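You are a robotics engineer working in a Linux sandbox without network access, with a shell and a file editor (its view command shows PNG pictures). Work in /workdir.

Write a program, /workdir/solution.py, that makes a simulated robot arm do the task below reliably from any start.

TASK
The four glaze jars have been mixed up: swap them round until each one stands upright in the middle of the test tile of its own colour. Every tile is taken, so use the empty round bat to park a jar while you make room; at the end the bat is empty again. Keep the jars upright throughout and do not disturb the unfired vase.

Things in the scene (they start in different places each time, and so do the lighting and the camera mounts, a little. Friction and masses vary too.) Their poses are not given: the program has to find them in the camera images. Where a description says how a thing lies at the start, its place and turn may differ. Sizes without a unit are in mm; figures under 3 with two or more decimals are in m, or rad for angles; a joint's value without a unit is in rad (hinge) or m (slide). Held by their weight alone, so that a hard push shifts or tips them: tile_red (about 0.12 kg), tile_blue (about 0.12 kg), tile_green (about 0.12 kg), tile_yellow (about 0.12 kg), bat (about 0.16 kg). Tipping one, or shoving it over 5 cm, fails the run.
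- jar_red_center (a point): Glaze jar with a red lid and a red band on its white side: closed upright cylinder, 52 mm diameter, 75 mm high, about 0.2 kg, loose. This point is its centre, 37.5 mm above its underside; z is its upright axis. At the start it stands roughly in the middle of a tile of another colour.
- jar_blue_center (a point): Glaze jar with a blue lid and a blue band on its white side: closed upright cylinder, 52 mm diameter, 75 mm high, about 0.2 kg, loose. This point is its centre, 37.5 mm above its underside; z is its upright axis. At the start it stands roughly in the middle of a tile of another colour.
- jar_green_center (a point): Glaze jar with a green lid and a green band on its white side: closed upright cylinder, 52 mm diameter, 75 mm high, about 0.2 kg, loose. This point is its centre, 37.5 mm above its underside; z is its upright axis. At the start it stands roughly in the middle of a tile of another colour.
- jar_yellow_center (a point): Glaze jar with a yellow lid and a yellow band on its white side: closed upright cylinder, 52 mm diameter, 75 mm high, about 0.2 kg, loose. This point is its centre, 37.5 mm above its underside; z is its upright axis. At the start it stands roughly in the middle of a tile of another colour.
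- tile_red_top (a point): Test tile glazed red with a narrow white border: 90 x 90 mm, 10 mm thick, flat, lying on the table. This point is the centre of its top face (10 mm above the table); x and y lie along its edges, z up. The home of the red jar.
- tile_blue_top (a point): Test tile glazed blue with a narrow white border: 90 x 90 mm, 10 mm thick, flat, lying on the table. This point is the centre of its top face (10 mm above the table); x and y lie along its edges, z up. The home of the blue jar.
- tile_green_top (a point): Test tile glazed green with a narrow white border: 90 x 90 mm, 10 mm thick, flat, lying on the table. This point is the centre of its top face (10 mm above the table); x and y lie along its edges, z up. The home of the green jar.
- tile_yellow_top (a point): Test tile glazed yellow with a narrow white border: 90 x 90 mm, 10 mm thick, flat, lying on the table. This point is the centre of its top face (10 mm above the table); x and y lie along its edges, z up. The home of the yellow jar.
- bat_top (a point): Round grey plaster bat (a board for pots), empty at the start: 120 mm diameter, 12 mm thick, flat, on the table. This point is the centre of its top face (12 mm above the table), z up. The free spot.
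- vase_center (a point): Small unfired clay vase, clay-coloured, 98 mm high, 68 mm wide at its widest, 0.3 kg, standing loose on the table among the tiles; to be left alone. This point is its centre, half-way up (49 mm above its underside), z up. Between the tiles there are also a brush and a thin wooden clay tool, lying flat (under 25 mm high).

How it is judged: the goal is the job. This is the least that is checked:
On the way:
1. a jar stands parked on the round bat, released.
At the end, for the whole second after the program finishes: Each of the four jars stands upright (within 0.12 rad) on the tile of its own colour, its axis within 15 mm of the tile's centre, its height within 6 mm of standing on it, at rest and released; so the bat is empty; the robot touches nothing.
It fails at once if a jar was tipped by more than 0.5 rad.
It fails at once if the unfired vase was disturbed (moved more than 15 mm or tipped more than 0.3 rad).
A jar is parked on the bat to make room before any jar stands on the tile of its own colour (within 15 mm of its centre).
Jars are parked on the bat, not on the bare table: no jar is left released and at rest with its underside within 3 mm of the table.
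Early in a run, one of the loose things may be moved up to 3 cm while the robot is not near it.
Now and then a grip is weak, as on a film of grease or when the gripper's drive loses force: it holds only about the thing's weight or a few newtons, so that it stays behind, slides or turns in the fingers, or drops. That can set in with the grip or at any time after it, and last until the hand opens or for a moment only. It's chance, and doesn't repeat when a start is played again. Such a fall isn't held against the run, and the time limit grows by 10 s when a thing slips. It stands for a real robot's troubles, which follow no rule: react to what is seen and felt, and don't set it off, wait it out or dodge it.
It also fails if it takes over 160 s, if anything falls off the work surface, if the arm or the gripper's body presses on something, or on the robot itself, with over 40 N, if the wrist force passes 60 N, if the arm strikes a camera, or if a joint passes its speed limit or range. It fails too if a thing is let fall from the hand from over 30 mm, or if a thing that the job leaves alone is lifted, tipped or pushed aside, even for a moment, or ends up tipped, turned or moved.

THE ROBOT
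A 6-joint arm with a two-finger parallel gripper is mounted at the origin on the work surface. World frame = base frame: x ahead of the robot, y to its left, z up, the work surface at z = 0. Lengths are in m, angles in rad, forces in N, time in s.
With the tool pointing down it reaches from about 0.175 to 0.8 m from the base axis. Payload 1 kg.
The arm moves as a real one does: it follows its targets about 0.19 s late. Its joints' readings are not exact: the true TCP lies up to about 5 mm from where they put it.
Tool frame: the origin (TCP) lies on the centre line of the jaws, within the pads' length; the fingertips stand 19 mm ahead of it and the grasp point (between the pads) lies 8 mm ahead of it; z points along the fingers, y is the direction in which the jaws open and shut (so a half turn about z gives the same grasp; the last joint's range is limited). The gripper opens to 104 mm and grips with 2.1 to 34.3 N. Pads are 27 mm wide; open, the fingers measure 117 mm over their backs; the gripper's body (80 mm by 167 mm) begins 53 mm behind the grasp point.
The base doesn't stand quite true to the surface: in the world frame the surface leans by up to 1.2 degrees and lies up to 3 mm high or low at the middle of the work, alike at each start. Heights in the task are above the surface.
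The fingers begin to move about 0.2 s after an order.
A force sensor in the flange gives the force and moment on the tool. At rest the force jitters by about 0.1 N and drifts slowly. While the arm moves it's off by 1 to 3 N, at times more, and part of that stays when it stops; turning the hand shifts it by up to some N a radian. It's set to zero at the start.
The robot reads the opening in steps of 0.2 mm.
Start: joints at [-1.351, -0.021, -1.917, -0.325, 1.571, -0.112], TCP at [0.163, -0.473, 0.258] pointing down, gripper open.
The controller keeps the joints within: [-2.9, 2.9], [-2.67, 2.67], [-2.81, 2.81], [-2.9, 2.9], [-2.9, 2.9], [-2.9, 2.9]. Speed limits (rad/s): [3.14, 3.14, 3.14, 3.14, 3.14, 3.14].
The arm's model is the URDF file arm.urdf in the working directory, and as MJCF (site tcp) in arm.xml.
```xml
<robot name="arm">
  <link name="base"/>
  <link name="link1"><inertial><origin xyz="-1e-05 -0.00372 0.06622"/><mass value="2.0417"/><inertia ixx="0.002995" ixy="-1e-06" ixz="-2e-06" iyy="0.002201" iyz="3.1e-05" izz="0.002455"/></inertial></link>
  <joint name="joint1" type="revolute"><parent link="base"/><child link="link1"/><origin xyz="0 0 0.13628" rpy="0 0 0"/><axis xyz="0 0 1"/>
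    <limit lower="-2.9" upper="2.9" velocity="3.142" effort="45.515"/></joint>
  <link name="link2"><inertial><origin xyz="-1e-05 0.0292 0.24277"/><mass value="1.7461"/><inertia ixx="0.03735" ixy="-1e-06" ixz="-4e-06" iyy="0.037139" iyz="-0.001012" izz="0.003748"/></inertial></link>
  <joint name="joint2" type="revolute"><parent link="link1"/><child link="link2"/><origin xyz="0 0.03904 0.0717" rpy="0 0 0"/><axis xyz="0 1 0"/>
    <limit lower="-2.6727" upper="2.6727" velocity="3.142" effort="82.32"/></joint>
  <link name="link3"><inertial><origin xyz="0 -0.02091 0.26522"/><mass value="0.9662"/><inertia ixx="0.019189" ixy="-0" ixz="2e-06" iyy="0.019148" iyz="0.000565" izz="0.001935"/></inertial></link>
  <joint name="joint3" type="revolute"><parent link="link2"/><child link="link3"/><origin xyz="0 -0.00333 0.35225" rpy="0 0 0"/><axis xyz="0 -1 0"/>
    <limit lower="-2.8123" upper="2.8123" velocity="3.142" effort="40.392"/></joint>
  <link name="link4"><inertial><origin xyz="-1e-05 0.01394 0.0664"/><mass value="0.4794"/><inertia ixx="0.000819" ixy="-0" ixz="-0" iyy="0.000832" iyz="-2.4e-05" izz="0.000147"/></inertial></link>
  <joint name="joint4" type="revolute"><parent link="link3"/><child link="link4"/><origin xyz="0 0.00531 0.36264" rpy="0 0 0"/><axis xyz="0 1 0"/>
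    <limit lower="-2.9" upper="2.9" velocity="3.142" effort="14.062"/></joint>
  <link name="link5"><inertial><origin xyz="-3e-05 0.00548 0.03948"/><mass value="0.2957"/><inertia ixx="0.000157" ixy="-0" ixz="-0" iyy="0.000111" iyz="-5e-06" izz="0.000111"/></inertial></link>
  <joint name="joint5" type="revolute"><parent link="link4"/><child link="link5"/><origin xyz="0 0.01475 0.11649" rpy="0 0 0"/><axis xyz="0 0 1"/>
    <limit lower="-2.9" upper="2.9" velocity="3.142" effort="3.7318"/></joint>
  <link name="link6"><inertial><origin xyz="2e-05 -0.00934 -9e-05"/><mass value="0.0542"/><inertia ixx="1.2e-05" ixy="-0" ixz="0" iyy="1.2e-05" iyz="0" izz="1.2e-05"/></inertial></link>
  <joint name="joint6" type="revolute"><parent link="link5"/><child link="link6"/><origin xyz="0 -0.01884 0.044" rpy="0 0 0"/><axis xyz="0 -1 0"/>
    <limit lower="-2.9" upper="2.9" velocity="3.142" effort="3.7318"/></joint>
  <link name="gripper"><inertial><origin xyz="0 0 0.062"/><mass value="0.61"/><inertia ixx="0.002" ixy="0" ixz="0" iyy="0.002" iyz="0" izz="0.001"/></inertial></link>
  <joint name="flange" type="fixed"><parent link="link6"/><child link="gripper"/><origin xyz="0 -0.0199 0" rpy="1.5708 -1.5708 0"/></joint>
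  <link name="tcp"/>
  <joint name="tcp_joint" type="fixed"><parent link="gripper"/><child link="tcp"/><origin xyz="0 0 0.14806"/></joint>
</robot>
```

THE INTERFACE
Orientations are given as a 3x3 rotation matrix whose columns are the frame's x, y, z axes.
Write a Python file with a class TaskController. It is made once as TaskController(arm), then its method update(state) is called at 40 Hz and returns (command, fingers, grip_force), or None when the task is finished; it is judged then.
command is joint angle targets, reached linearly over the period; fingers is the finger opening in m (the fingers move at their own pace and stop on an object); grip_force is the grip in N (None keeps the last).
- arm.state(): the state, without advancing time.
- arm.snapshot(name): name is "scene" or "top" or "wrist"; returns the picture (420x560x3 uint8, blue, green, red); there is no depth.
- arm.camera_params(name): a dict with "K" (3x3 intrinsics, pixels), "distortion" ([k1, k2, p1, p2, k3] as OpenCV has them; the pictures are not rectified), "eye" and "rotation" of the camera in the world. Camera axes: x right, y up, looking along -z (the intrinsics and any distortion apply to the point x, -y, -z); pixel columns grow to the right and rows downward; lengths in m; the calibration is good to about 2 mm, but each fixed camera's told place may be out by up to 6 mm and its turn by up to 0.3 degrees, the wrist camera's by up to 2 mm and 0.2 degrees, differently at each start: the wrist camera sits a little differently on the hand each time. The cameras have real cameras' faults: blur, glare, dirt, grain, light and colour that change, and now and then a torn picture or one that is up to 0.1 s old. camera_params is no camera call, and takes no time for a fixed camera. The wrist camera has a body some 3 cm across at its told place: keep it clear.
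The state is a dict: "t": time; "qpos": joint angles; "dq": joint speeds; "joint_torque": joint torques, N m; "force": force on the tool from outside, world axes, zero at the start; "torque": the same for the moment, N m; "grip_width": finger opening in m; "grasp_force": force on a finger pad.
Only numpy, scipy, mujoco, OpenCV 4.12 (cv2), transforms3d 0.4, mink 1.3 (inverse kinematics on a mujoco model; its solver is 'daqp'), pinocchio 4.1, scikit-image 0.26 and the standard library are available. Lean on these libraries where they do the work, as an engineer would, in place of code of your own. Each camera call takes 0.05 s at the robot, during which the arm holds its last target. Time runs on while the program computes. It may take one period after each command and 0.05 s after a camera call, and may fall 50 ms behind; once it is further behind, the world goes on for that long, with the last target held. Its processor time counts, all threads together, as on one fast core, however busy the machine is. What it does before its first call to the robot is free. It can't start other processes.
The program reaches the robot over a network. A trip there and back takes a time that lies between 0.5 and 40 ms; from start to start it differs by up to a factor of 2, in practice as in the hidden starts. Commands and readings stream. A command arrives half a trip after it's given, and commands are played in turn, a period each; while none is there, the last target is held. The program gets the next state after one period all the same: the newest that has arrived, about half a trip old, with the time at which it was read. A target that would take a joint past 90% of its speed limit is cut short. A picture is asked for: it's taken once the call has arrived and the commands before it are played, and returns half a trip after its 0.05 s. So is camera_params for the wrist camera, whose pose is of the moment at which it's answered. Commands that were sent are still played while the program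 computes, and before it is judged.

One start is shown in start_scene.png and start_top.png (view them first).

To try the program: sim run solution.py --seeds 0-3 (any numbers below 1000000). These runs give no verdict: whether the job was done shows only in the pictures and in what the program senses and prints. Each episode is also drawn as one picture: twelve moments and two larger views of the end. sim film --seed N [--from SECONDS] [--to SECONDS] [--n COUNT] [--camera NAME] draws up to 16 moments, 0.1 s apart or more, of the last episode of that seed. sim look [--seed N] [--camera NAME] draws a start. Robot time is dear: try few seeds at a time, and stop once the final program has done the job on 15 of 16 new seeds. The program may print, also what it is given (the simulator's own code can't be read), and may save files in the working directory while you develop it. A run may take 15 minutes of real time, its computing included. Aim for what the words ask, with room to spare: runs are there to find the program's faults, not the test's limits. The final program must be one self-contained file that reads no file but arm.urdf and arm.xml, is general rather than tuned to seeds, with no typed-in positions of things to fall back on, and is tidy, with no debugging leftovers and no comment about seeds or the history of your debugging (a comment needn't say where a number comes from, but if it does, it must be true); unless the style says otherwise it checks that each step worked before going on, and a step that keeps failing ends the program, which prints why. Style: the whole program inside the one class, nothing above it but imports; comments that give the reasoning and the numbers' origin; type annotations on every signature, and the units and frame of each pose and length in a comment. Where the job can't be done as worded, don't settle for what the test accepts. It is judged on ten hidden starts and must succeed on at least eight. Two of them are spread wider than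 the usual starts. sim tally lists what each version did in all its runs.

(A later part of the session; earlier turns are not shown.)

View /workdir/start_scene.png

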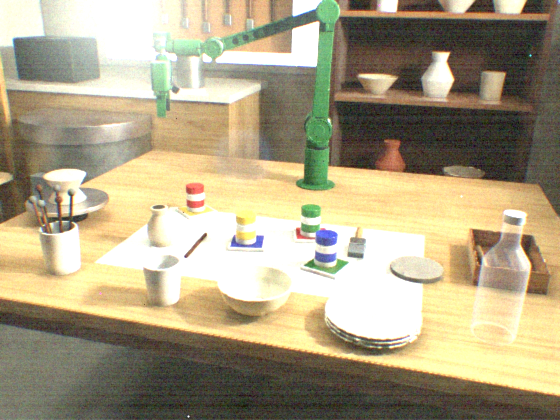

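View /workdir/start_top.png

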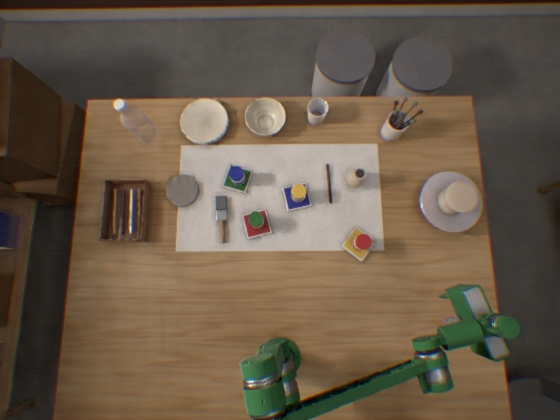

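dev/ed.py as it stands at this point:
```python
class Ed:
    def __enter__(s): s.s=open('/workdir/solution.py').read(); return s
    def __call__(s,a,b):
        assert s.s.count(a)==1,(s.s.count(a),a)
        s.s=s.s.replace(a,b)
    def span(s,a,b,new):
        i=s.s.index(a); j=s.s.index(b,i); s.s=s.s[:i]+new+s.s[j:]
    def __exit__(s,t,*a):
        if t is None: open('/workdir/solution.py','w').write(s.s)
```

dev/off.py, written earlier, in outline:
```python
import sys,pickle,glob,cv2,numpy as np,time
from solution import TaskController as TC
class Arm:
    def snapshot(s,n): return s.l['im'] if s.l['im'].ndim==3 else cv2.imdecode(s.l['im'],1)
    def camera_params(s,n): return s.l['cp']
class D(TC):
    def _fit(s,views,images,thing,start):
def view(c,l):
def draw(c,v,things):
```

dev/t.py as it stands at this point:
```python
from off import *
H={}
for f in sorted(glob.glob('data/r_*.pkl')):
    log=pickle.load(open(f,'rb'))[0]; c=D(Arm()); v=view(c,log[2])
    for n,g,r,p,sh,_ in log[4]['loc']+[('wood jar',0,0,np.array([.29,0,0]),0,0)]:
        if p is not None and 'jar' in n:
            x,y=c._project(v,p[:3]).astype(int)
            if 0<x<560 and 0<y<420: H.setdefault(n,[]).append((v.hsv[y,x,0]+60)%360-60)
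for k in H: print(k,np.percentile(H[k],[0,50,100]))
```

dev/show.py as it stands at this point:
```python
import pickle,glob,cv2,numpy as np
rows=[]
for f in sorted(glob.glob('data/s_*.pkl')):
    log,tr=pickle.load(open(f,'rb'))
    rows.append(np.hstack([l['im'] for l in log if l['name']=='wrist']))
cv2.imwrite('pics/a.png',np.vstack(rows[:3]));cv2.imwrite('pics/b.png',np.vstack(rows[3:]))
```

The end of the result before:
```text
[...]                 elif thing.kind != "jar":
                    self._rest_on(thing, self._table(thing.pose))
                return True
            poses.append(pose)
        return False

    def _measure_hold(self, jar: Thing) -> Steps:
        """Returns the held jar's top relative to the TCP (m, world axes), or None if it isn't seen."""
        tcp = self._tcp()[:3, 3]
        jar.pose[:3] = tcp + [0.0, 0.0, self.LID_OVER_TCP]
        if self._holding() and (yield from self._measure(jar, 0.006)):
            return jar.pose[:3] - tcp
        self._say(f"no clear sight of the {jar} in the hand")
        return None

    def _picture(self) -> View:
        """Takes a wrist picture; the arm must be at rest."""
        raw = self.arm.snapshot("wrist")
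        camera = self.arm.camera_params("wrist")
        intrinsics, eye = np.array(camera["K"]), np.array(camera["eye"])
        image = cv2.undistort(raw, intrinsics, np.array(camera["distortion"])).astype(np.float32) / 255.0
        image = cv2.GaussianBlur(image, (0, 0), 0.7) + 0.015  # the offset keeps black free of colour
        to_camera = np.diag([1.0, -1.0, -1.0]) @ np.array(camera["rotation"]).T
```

```bash
cd /workdir/dev;  python3 - <<'E'
from ed import Ed
with Ed() as r:
    r("Yellow is tight: the wood's hue is near 32.","Yellow reads about 47 and the wood about 32,\n    # so yellow's band is tight and shifted away from the wood.")
E
cd ..; cat > dev/t.py <<'E'
from off import *
c=TC(None); c.bat.pose=np.array([.5,.2,.01,0])
for i,t in enumerate(c.tiles.values()): t.pose=np.array([.4+.08*i,-.3+.12*i,.01,0])
for d in (0,.003,.01,.02): print(c._route(c.jars['red'],np.array([.4,-.3]),np.array([.4+d,-.3]))[[0,-1]].ravel())
E
python3 dev/t.py; sim run solution.py --seeds 100-107 | grep -vE "jar to |drawn"
```

```text
[ 0.4 -0.3  0.4 -0.3]
[ 0.4   -0.3    0.403 -0.3  ]
[ 0.4  -0.3   0.41 -0.3 ]
[ 0.4  -0.3   0.42 -0.3 ]
seed 100: ran (108.13 s, 4.12 s of it while the program computed)
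  peaks (forces smoothed over 0.04 s; joint_speed as a share of its limit): {'wrist_N': 6.75, 'joint_speed': 0.34}
  printed:
       8.2 s  red jar on yellow tile, yellow jar on red tile, green jar on blue tile, blue jar on green tile
      26.3 s  the green jar stands 3.9 mm from the middle of the bat
      42.0 s  the blue jar stands 1.7 mm from the middle of the blue tile
      55.9 s  the green jar stands 3.2 mm from the middle of the green tile
      70.3 s  the red jar stands 2.1 mm from the middle of the bat
      84.2 s  the yellow jar stands 2.3 mm from the middle of the yellow tile
      98.9 s  the red jar stands 2.2 mm from the middle of the red tile
     101.3 s  the yellow jar stands 2.7 mm from the middle of the yellow tile
     103.6 s  the green jar stands 3.4 mm from the middle of the green tile
     106.8 s  the blue jar stands 1.8 mm from the middle of the blue tile
     106.8 s  done: every jar stands on its own tile
seed 101: ran (88.8 s, 4.09 s of it while the program computed)
  peaks (forces smoothed over 0.04 s; joint_speed as a share of its limit): {'wrist_N': 5.48, 'joint_speed': 0.39}
  printed:
       8.2 s  red jar on green tile, yellow jar on red tile, green jar on blue tile, blue jar on yellow tile
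      25.8 s  the red jar stands 2.2 mm from the middle of the bat
      40.0 s  the green jar stands 2.8 mm from the middle of the green tile
      53.2 s  the blue jar stands 0.5 mm from the middle of the blue tile
      67.4 s  the yellow jar stands 2.0 mm from the middle of the yellow tile
      80.5 s  the red jar stands 1.6 mm from the middle of the red tile
      82.6 s  the yellow jar stands 2.0 mm from the middle of the yellow tile
      84.7 s  the blue jar stands 0.4 mm from the middle of the blue tile
      87.5 s  the green jar stands 2.7 mm from the middle of the green tile
      87.5 s  done: every jar stands on its own tile
seed 102: ran (87.95 s, 3.26 s of it while the program computed)
  peaks (forces smoothed over 0.04 s; joint_speed as a share of its limit): {'wrist_N': 6.44, 'joint_speed': 0.34}
  printed:
       8.2 s  red jar on green tile, yellow jar on red tile, green jar on blue tile, blue jar on yellow tile
      24.9 s  the yellow jar stands 0.6 mm from the middle of the bat
      39.1 s  the red jar stands 0.7 mm from the middle of the red tile
      53.1 s  the green jar stands 2.8 mm from the middle of the green tile
      65.8 s  the blue jar stands 2.7 mm from the middle of the blue tile
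      80.4 s  the yellow jar stands 2.8 mm from the middle of the yellow tile
      82.3 s  the blue jar stands 2.6 mm from the middle of the blue tile
      84.3 s  the green jar stands 2.7 mm from the middle of the green tile
      86.6 s  the red jar stands 0.7 mm from the middle of the red tile
      86.6 s  done: every jar stands on its own tile
seed 103: ran (87.29 s, 3.33 s of it while the program computed)
  peaks (forces smoothed over 0.04 s; joint_speed as a share of its limit): {'wrist_N': 5.11, 'joint_speed': 0.34}
  printed:
       8.2 s  red jar on yellow tile, yellow jar on blue tile, green jar on red tile, blue jar on green tile
      24.8 s  the green jar stands 1.6 mm from the middle of the bat
      37.6 s  the red jar stands 0.8 mm from the middle of the red tile
      51.1 s  the yellow jar stands 1.7 mm from the middle of the yellow tile
      65.1 s  the blue jar stands 0.9 mm from the middle of the blue tile
      79.8 s  the green jar stands 3.1 mm from the middle of the green tile
      81.8 s  the blue jar stands 0.8 mm from the middle of the blue tile
      84.0 s  the yellow jar stands 0.9 mm from the middle of the yellow tile
      86.0 s  the red jar stands 0.8 mm from the middle of the red tile
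      86.0 s  done: every jar stands on its own tile
seed 104: ran (104.06 s, 3.83 s of it while the program computed)
  peaks (forces smoothed over 0.04 s; joint_speed as a share of its limit): {'wrist_N': 7.04, 'joint_speed': 0.49}
  printed:
       8.2 s  red jar on yellow tile, yellow jar on red tile, green jar on blue tile, blue jar on green tile
      26.0 s  the blue jar stands 3.0 mm from the middle of the bat
      40.0 s  the green jar stands 2.5 mm from the middle of the green tile
      53.0 s  the blue jar stands 1.6 mm from the middle of the blue tile
      67.7 s  the red jar stands 3.4 mm from the middle of the bat
      81.2 s  the yellow jar stands 1.0 mm from the middle of the yellow tile
      95.7 s  the red jar stands 2.8 mm from the middle of the red tile
      97.5 s  the yellow jar stands 1.3 mm from the middle of the yellow tile
     100.0 s  the blue jar stands 1.9 mm from the middle of the blue tile
     102.7 s  the green jar stands 2.7 mm from the middle of the green tile
     102.7 s  done: every jar stands on its own tile
seed 105: ran (106.4 s, 3.66 s of it while the program computed)
  peaks (forces smoothed over 0.04 s; joint_speed as a share of its limit): {'wrist_N': 5.63, 'joint_speed': 0.39}
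  printed:
       8.3 s  red jar on yellow tile, yellow jar on red tile, green jar on blue tile, blue jar on green tile
      25.3 s  the blue jar stands 0.6 mm from the middle of the bat
      40.1 s  the green jar stands 3.0 mm from the middle of the green tile
      53.5 s  the blue jar stands 0.5 mm from the middle of the blue tile
      68.7 s  the red jar stands 2.7 mm from the middle of the bat
      83.1 s  the yellow jar stands 2.6 mm from the middle of the yellow tile
      97.8 s  the red jar stands 1.5 mm from the middle of the red tile
     100.5 s  the yellow jar stands 2.4 mm from the middle of the yellow tile
     102.6 s  the green jar stands 2.9 mm from the middle of the green tile
     105.1 s  the blue jar stands 0.5 mm from the middle of the blue tile
     105.1 s  done: every jar stands on its own tile
seed 106: ran (107.05 s, 3.77 s of it while the program computed)
  peaks (forces smoothed over 0.04 s; joint_speed as a share of its limit): {'wrist_N': 6.09, 'joint_speed': 0.31}
  printed:
       8.1 s  red jar on green tile, yellow jar on blue tile, green jar on red tile, blue jar on yellow tile
      25.4 s  the green jar stands 1.1 mm from the middle of the bat
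      39.7 s  the red jar stands 0.6 mm from the middle of the red tile
      45.8 s  the green jar stayed behind
      47.8 s  the green jar stands 257.9 mm from the middle of the green tile
      58.8 s  the green jar stands 1.4 mm from the middle of the green tile
      71.3 s  the blue jar stands 1.1 mm from the middle of the bat
      84.9 s  the yellow jar stands 0.5 mm from the middle of the yellow tile
      99.5 s  the blue jar stands 0.9 mm from the middle of the blue tile
     101.4 s  the green jar stands 1.4 mm from the middle of the green tile
     103.3 s  the yellow jar stands 0.4 mm from the middle of the yellow tile
     105.7 s  the red jar stands 0.6 mm from the middle of the red tile
     105.7 s  done: every jar stands on its own tile
seed 107: ran (97.01 s, 3.34 s of it while the program computed)
  peaks (forces smoothed over 0.04 s; joint_speed as a share of its limit): {'wrist_N': 7.01, 'joint_speed': 0.33}
  printed:
       8.3 s  red jar on yellow tile, yellow jar on blue tile, green jar on red tile, blue jar on green tile
      25.8 s  the red jar stands 3.0 mm from the middle of the bat
      43.5 s  the yellow jar stands 2.5 mm from the middle of the yellow tile
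      58.1 s  the blue jar stands 2.3 mm from the middle of the blue tile
      72.2 s  the green jar stands 3.0 mm from the middle of the green tile
      87.7 s  the red jar stands 2.8 mm from the middle of the red tile
      90.5 s  the green jar stands 3.1 mm from the middle of the green tile
      92.8 s  the blue jar stands 2.3 mm from the middle of the blue tile
      95.7 s  the yellow jar stands 2.3 mm from the middle of the yellow tile
      95.7 s  done: every jar stands on its own tile
8 run
```

```bash
cd /workdir; sim run solution.py --seeds 108-115 | grep -vE "jar to |drawn|stands [0-3]\.. mm"; python3 - <<'E'
import glob,cv2,numpy as np
ims=[]
for s in range(100,116):
    im=cv2.imread(sorted(glob.glob(f'pics/film_*_{s}.png'))[-1]); t=cv2.resize(im[675+125:675+305,600+160:600+440],None,fx=1.7,fy=1.7,interpolation=cv2.INTER_CUBIC)
    cv2.putText(t,str(s),(5,20),0,.7,(0,0,255),2); ims.append(t)
cv2.imwrite('pics/a.png',np.vstack([np.hstack(ims[i:i+4]) for i in range(0,16,4)]))
E
```

View /workdir/pics/a.png

```text
seed 108: ran (116.02 s, 4.5 s of it while the program computed)
  peaks (forces smoothed over 0.04 s; joint_speed as a share of its limit): {'wrist_N': 5.72, 'joint_speed': 0.34}
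  printed:
       8.5 s  red jar on green tile, yellow jar on blue tile, green jar on red tile, blue jar on yellow tile
      89.6 s  the yellow jar stands 4.2 mm from the middle of the yellow tile
     114.7 s  done: every jar stands on its own tile
seed 109: ran (110.14 s, 4.98 s of it while the program computed)
  peaks (forces smoothed over 0.04 s; joint_speed as a share of its limit): {'wrist_N': 5.54, 'joint_speed': 0.3}
  printed:
       8.4 s  red jar on green tile, yellow jar on blue tile, green jar on red tile, blue jar on yellow tile
      72.4 s  no clear sight of the green jar in the hand
      72.4 s  the green jar dropped on the way
      74.7 s  the green jar stands 562.3 mm from the middle of the green tile
     108.8 s  done: every jar stands on its own tile
seed 110: ran (113.72 s, 4.59 s of it while the program computed)
  peaks (forces smoothed over 0.04 s; joint_speed as a share of its limit): {'wrist_N': 6.2, 'joint_speed': 0.31}
  printed:
       8.6 s  red jar on yellow tile, yellow jar on red tile, green jar on blue tile, blue jar on green tile
     112.4 s  done: every jar stands on its own tile
seed 111: ran (92.36 s, 4.02 s of it while the program computed)
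  peaks (forces smoothed over 0.04 s; joint_speed as a share of its limit): {'wrist_N': 6.17, 'joint_speed': 0.35}
  printed:
       8.3 s  red jar on green tile, yellow jar on red tile, green jar on blue tile, blue jar on yellow tile
      91.0 s  done: every jar stands on its own tile
seed 112: ran (110.32 s, 3.55 s of it while the program computed)
  peaks (forces smoothed over 0.04 s; joint_speed as a share of its limit): {'wrist_N': 5.15, 'joint_speed': 0.35}
  printed:
       8.2 s  red jar on yellow tile, yellow jar on red tile, green jar on blue tile, blue jar on green tile
     109.0 s  done: every jar stands on its own tile
seed 113: ran (93.52 s, 3.06 s of it while the program computed)
  peaks (forces smoothed over 0.04 s; joint_speed as a share of its limit): {'wrist_N': 6.2, 'joint_speed': 0.33}
  printed:
       8.2 s  red jar on green tile, yellow jar on red tile, green jar on blue tile, blue jar on yellow tile
      25.7 s  the yellow jar stands 4.5 mm from the middle of the bat
      92.2 s  done: every jar stands on its own tile
seed 114: ran (96.48 s, 3.27 s of it while the program computed)
  peaks (forces smoothed over 0.04 s; joint_speed as a share of its limit): {'wrist_N': 5.56, 'joint_speed': 0.38}
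  printed:
       8.2 s  red jar on yellow tile, yellow jar on blue tile, green jar on red tile, blue jar on green tile
      73.3 s  the red jar has slid 23 mm in the fingers
      76.5 s  the red jar stands 434.0 mm from the middle of the red tile
      95.2 s  done: every jar stands on its own tile
seed 115: ran (107.4 s, 3.53 s of it while the program computed)
  peaks (forces smoothed over 0.04 s; joint_speed as a share of its limit): {'wrist_N': 5.8, 'joint_speed': 0.38}
  printed:
       8.2 s  red jar on green tile, yellow jar on blue tile, green jar on red tile, blue jar on yellow tile
     106.1 s  done: every jar stands on its own tile
8 run
```

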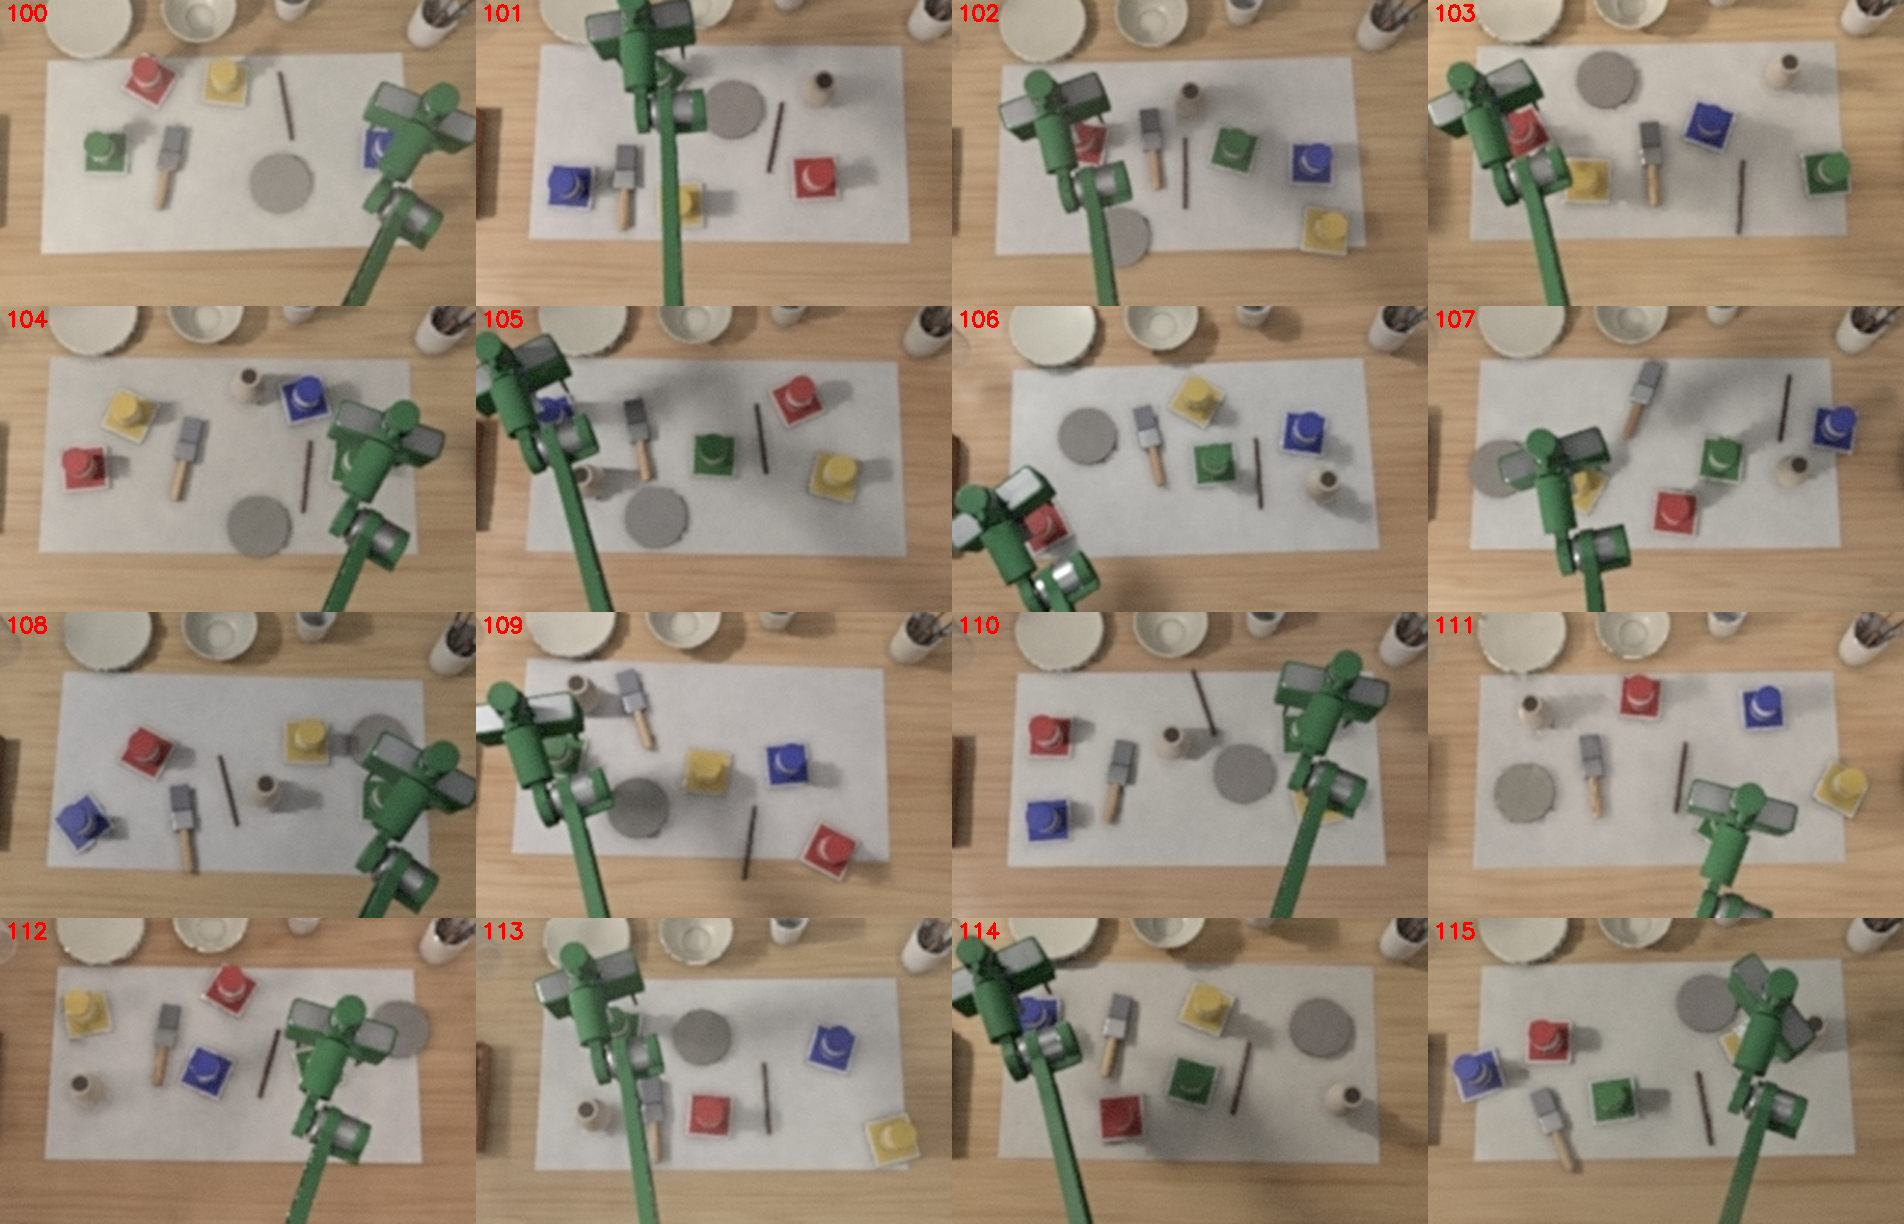

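```bash
cd /workdir; sim film --seed 109 --from 70.6 --to 73.6 --n 12 --camera wrist; sim film --seed 110 --from 0 --to 112 --n 4 --camera top; sim tally solution.py; ls pics | grep part
```

```text
picture: /workdir/pics/part_2_109.png
picture: /workdir/pics/part_3_110.png
version 1, dev/probe.py: 2 runs, on seeds 0-1; peak wrist force 1 N, highest fall 0 mm, largest shift of a thing to be left alone 0 mm
version 2, dev/probe2.py: 6 runs, on seeds 2-7; peak wrist force 1 N, highest fall 0 mm, largest shift of a thing to be left alone 0 mm
version 3, dev/logged.py: 2 runs, on seeds 1-2; peak wrist force 6 N, highest fall 1 mm, largest shift of a thing to be left alone 0 mm
version 4, dev/logged.py: 4 runs, on seeds 8-11; peak wrist force 7 N, highest fall 1 mm, largest shift of a thing to be left alone 0 mm
version 5, dev/inject.py: 2 runs, on seeds 12-13; peak wrist force 11 N, highest fall 39 mm, largest shift of a thing to be left alone 0 mm
version 6, dev/logged.py: 8 runs, on seeds 14-21; peak wrist force 7 N, highest fall 0 mm, largest shift of a thing to be left alone 0 mm
version 7, solution.py as it stands: 16 runs, on seeds 100-115; peak wrist force 7 N, highest fall 2 mm, largest shift of a thing to be left alone 0 mm
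part_0_12.png
part_1_13.png
part_2_109.png
part_3_110.png
```

View /workdir/pics/part_2_109.png

View /workdir/pics/part_3_110.png

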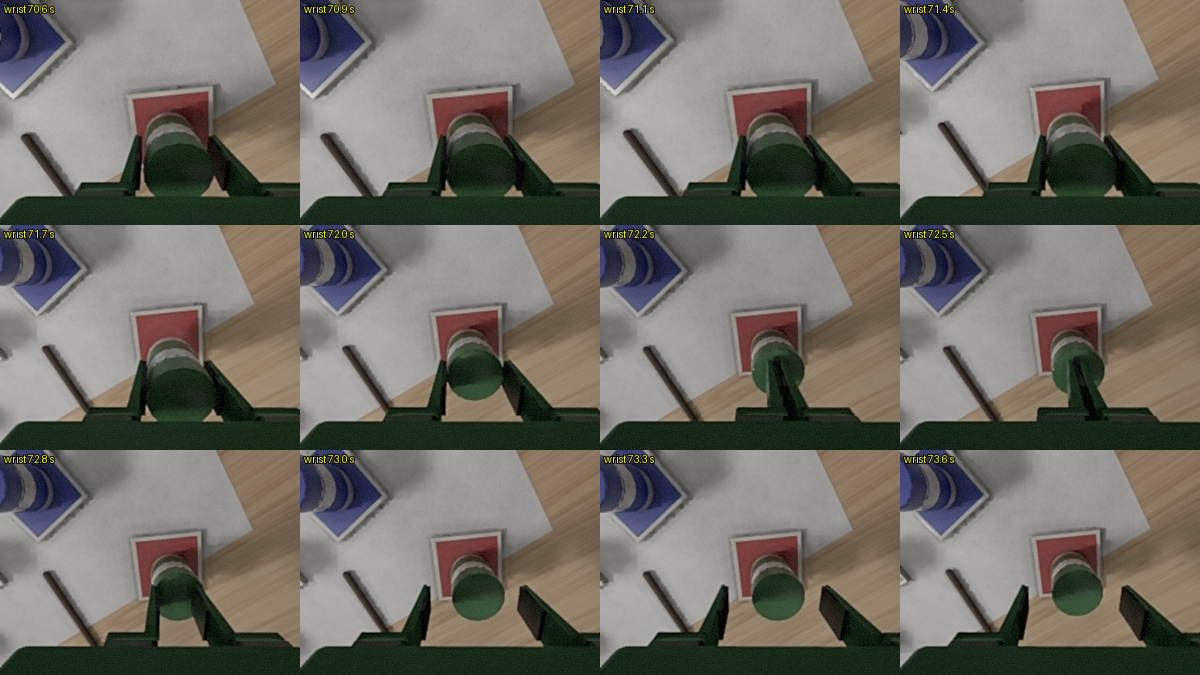

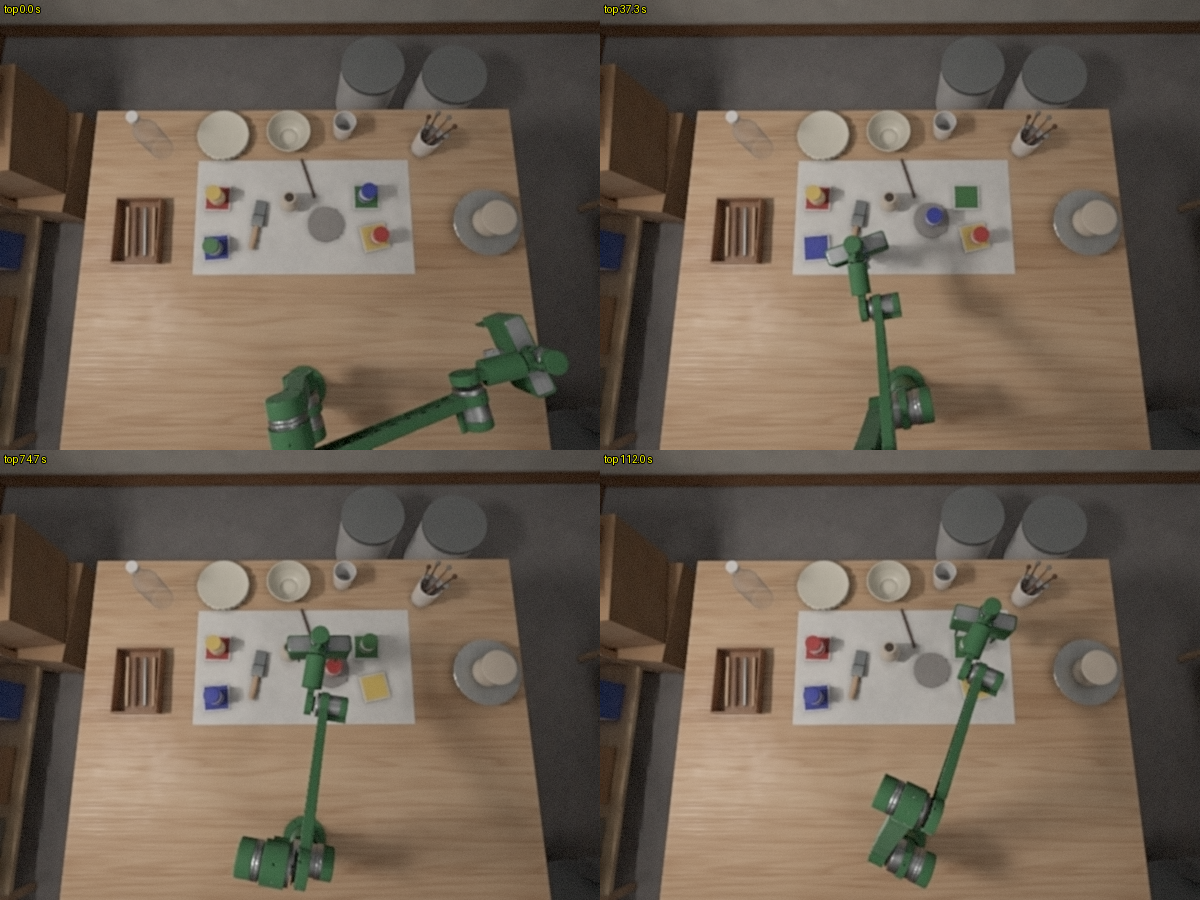

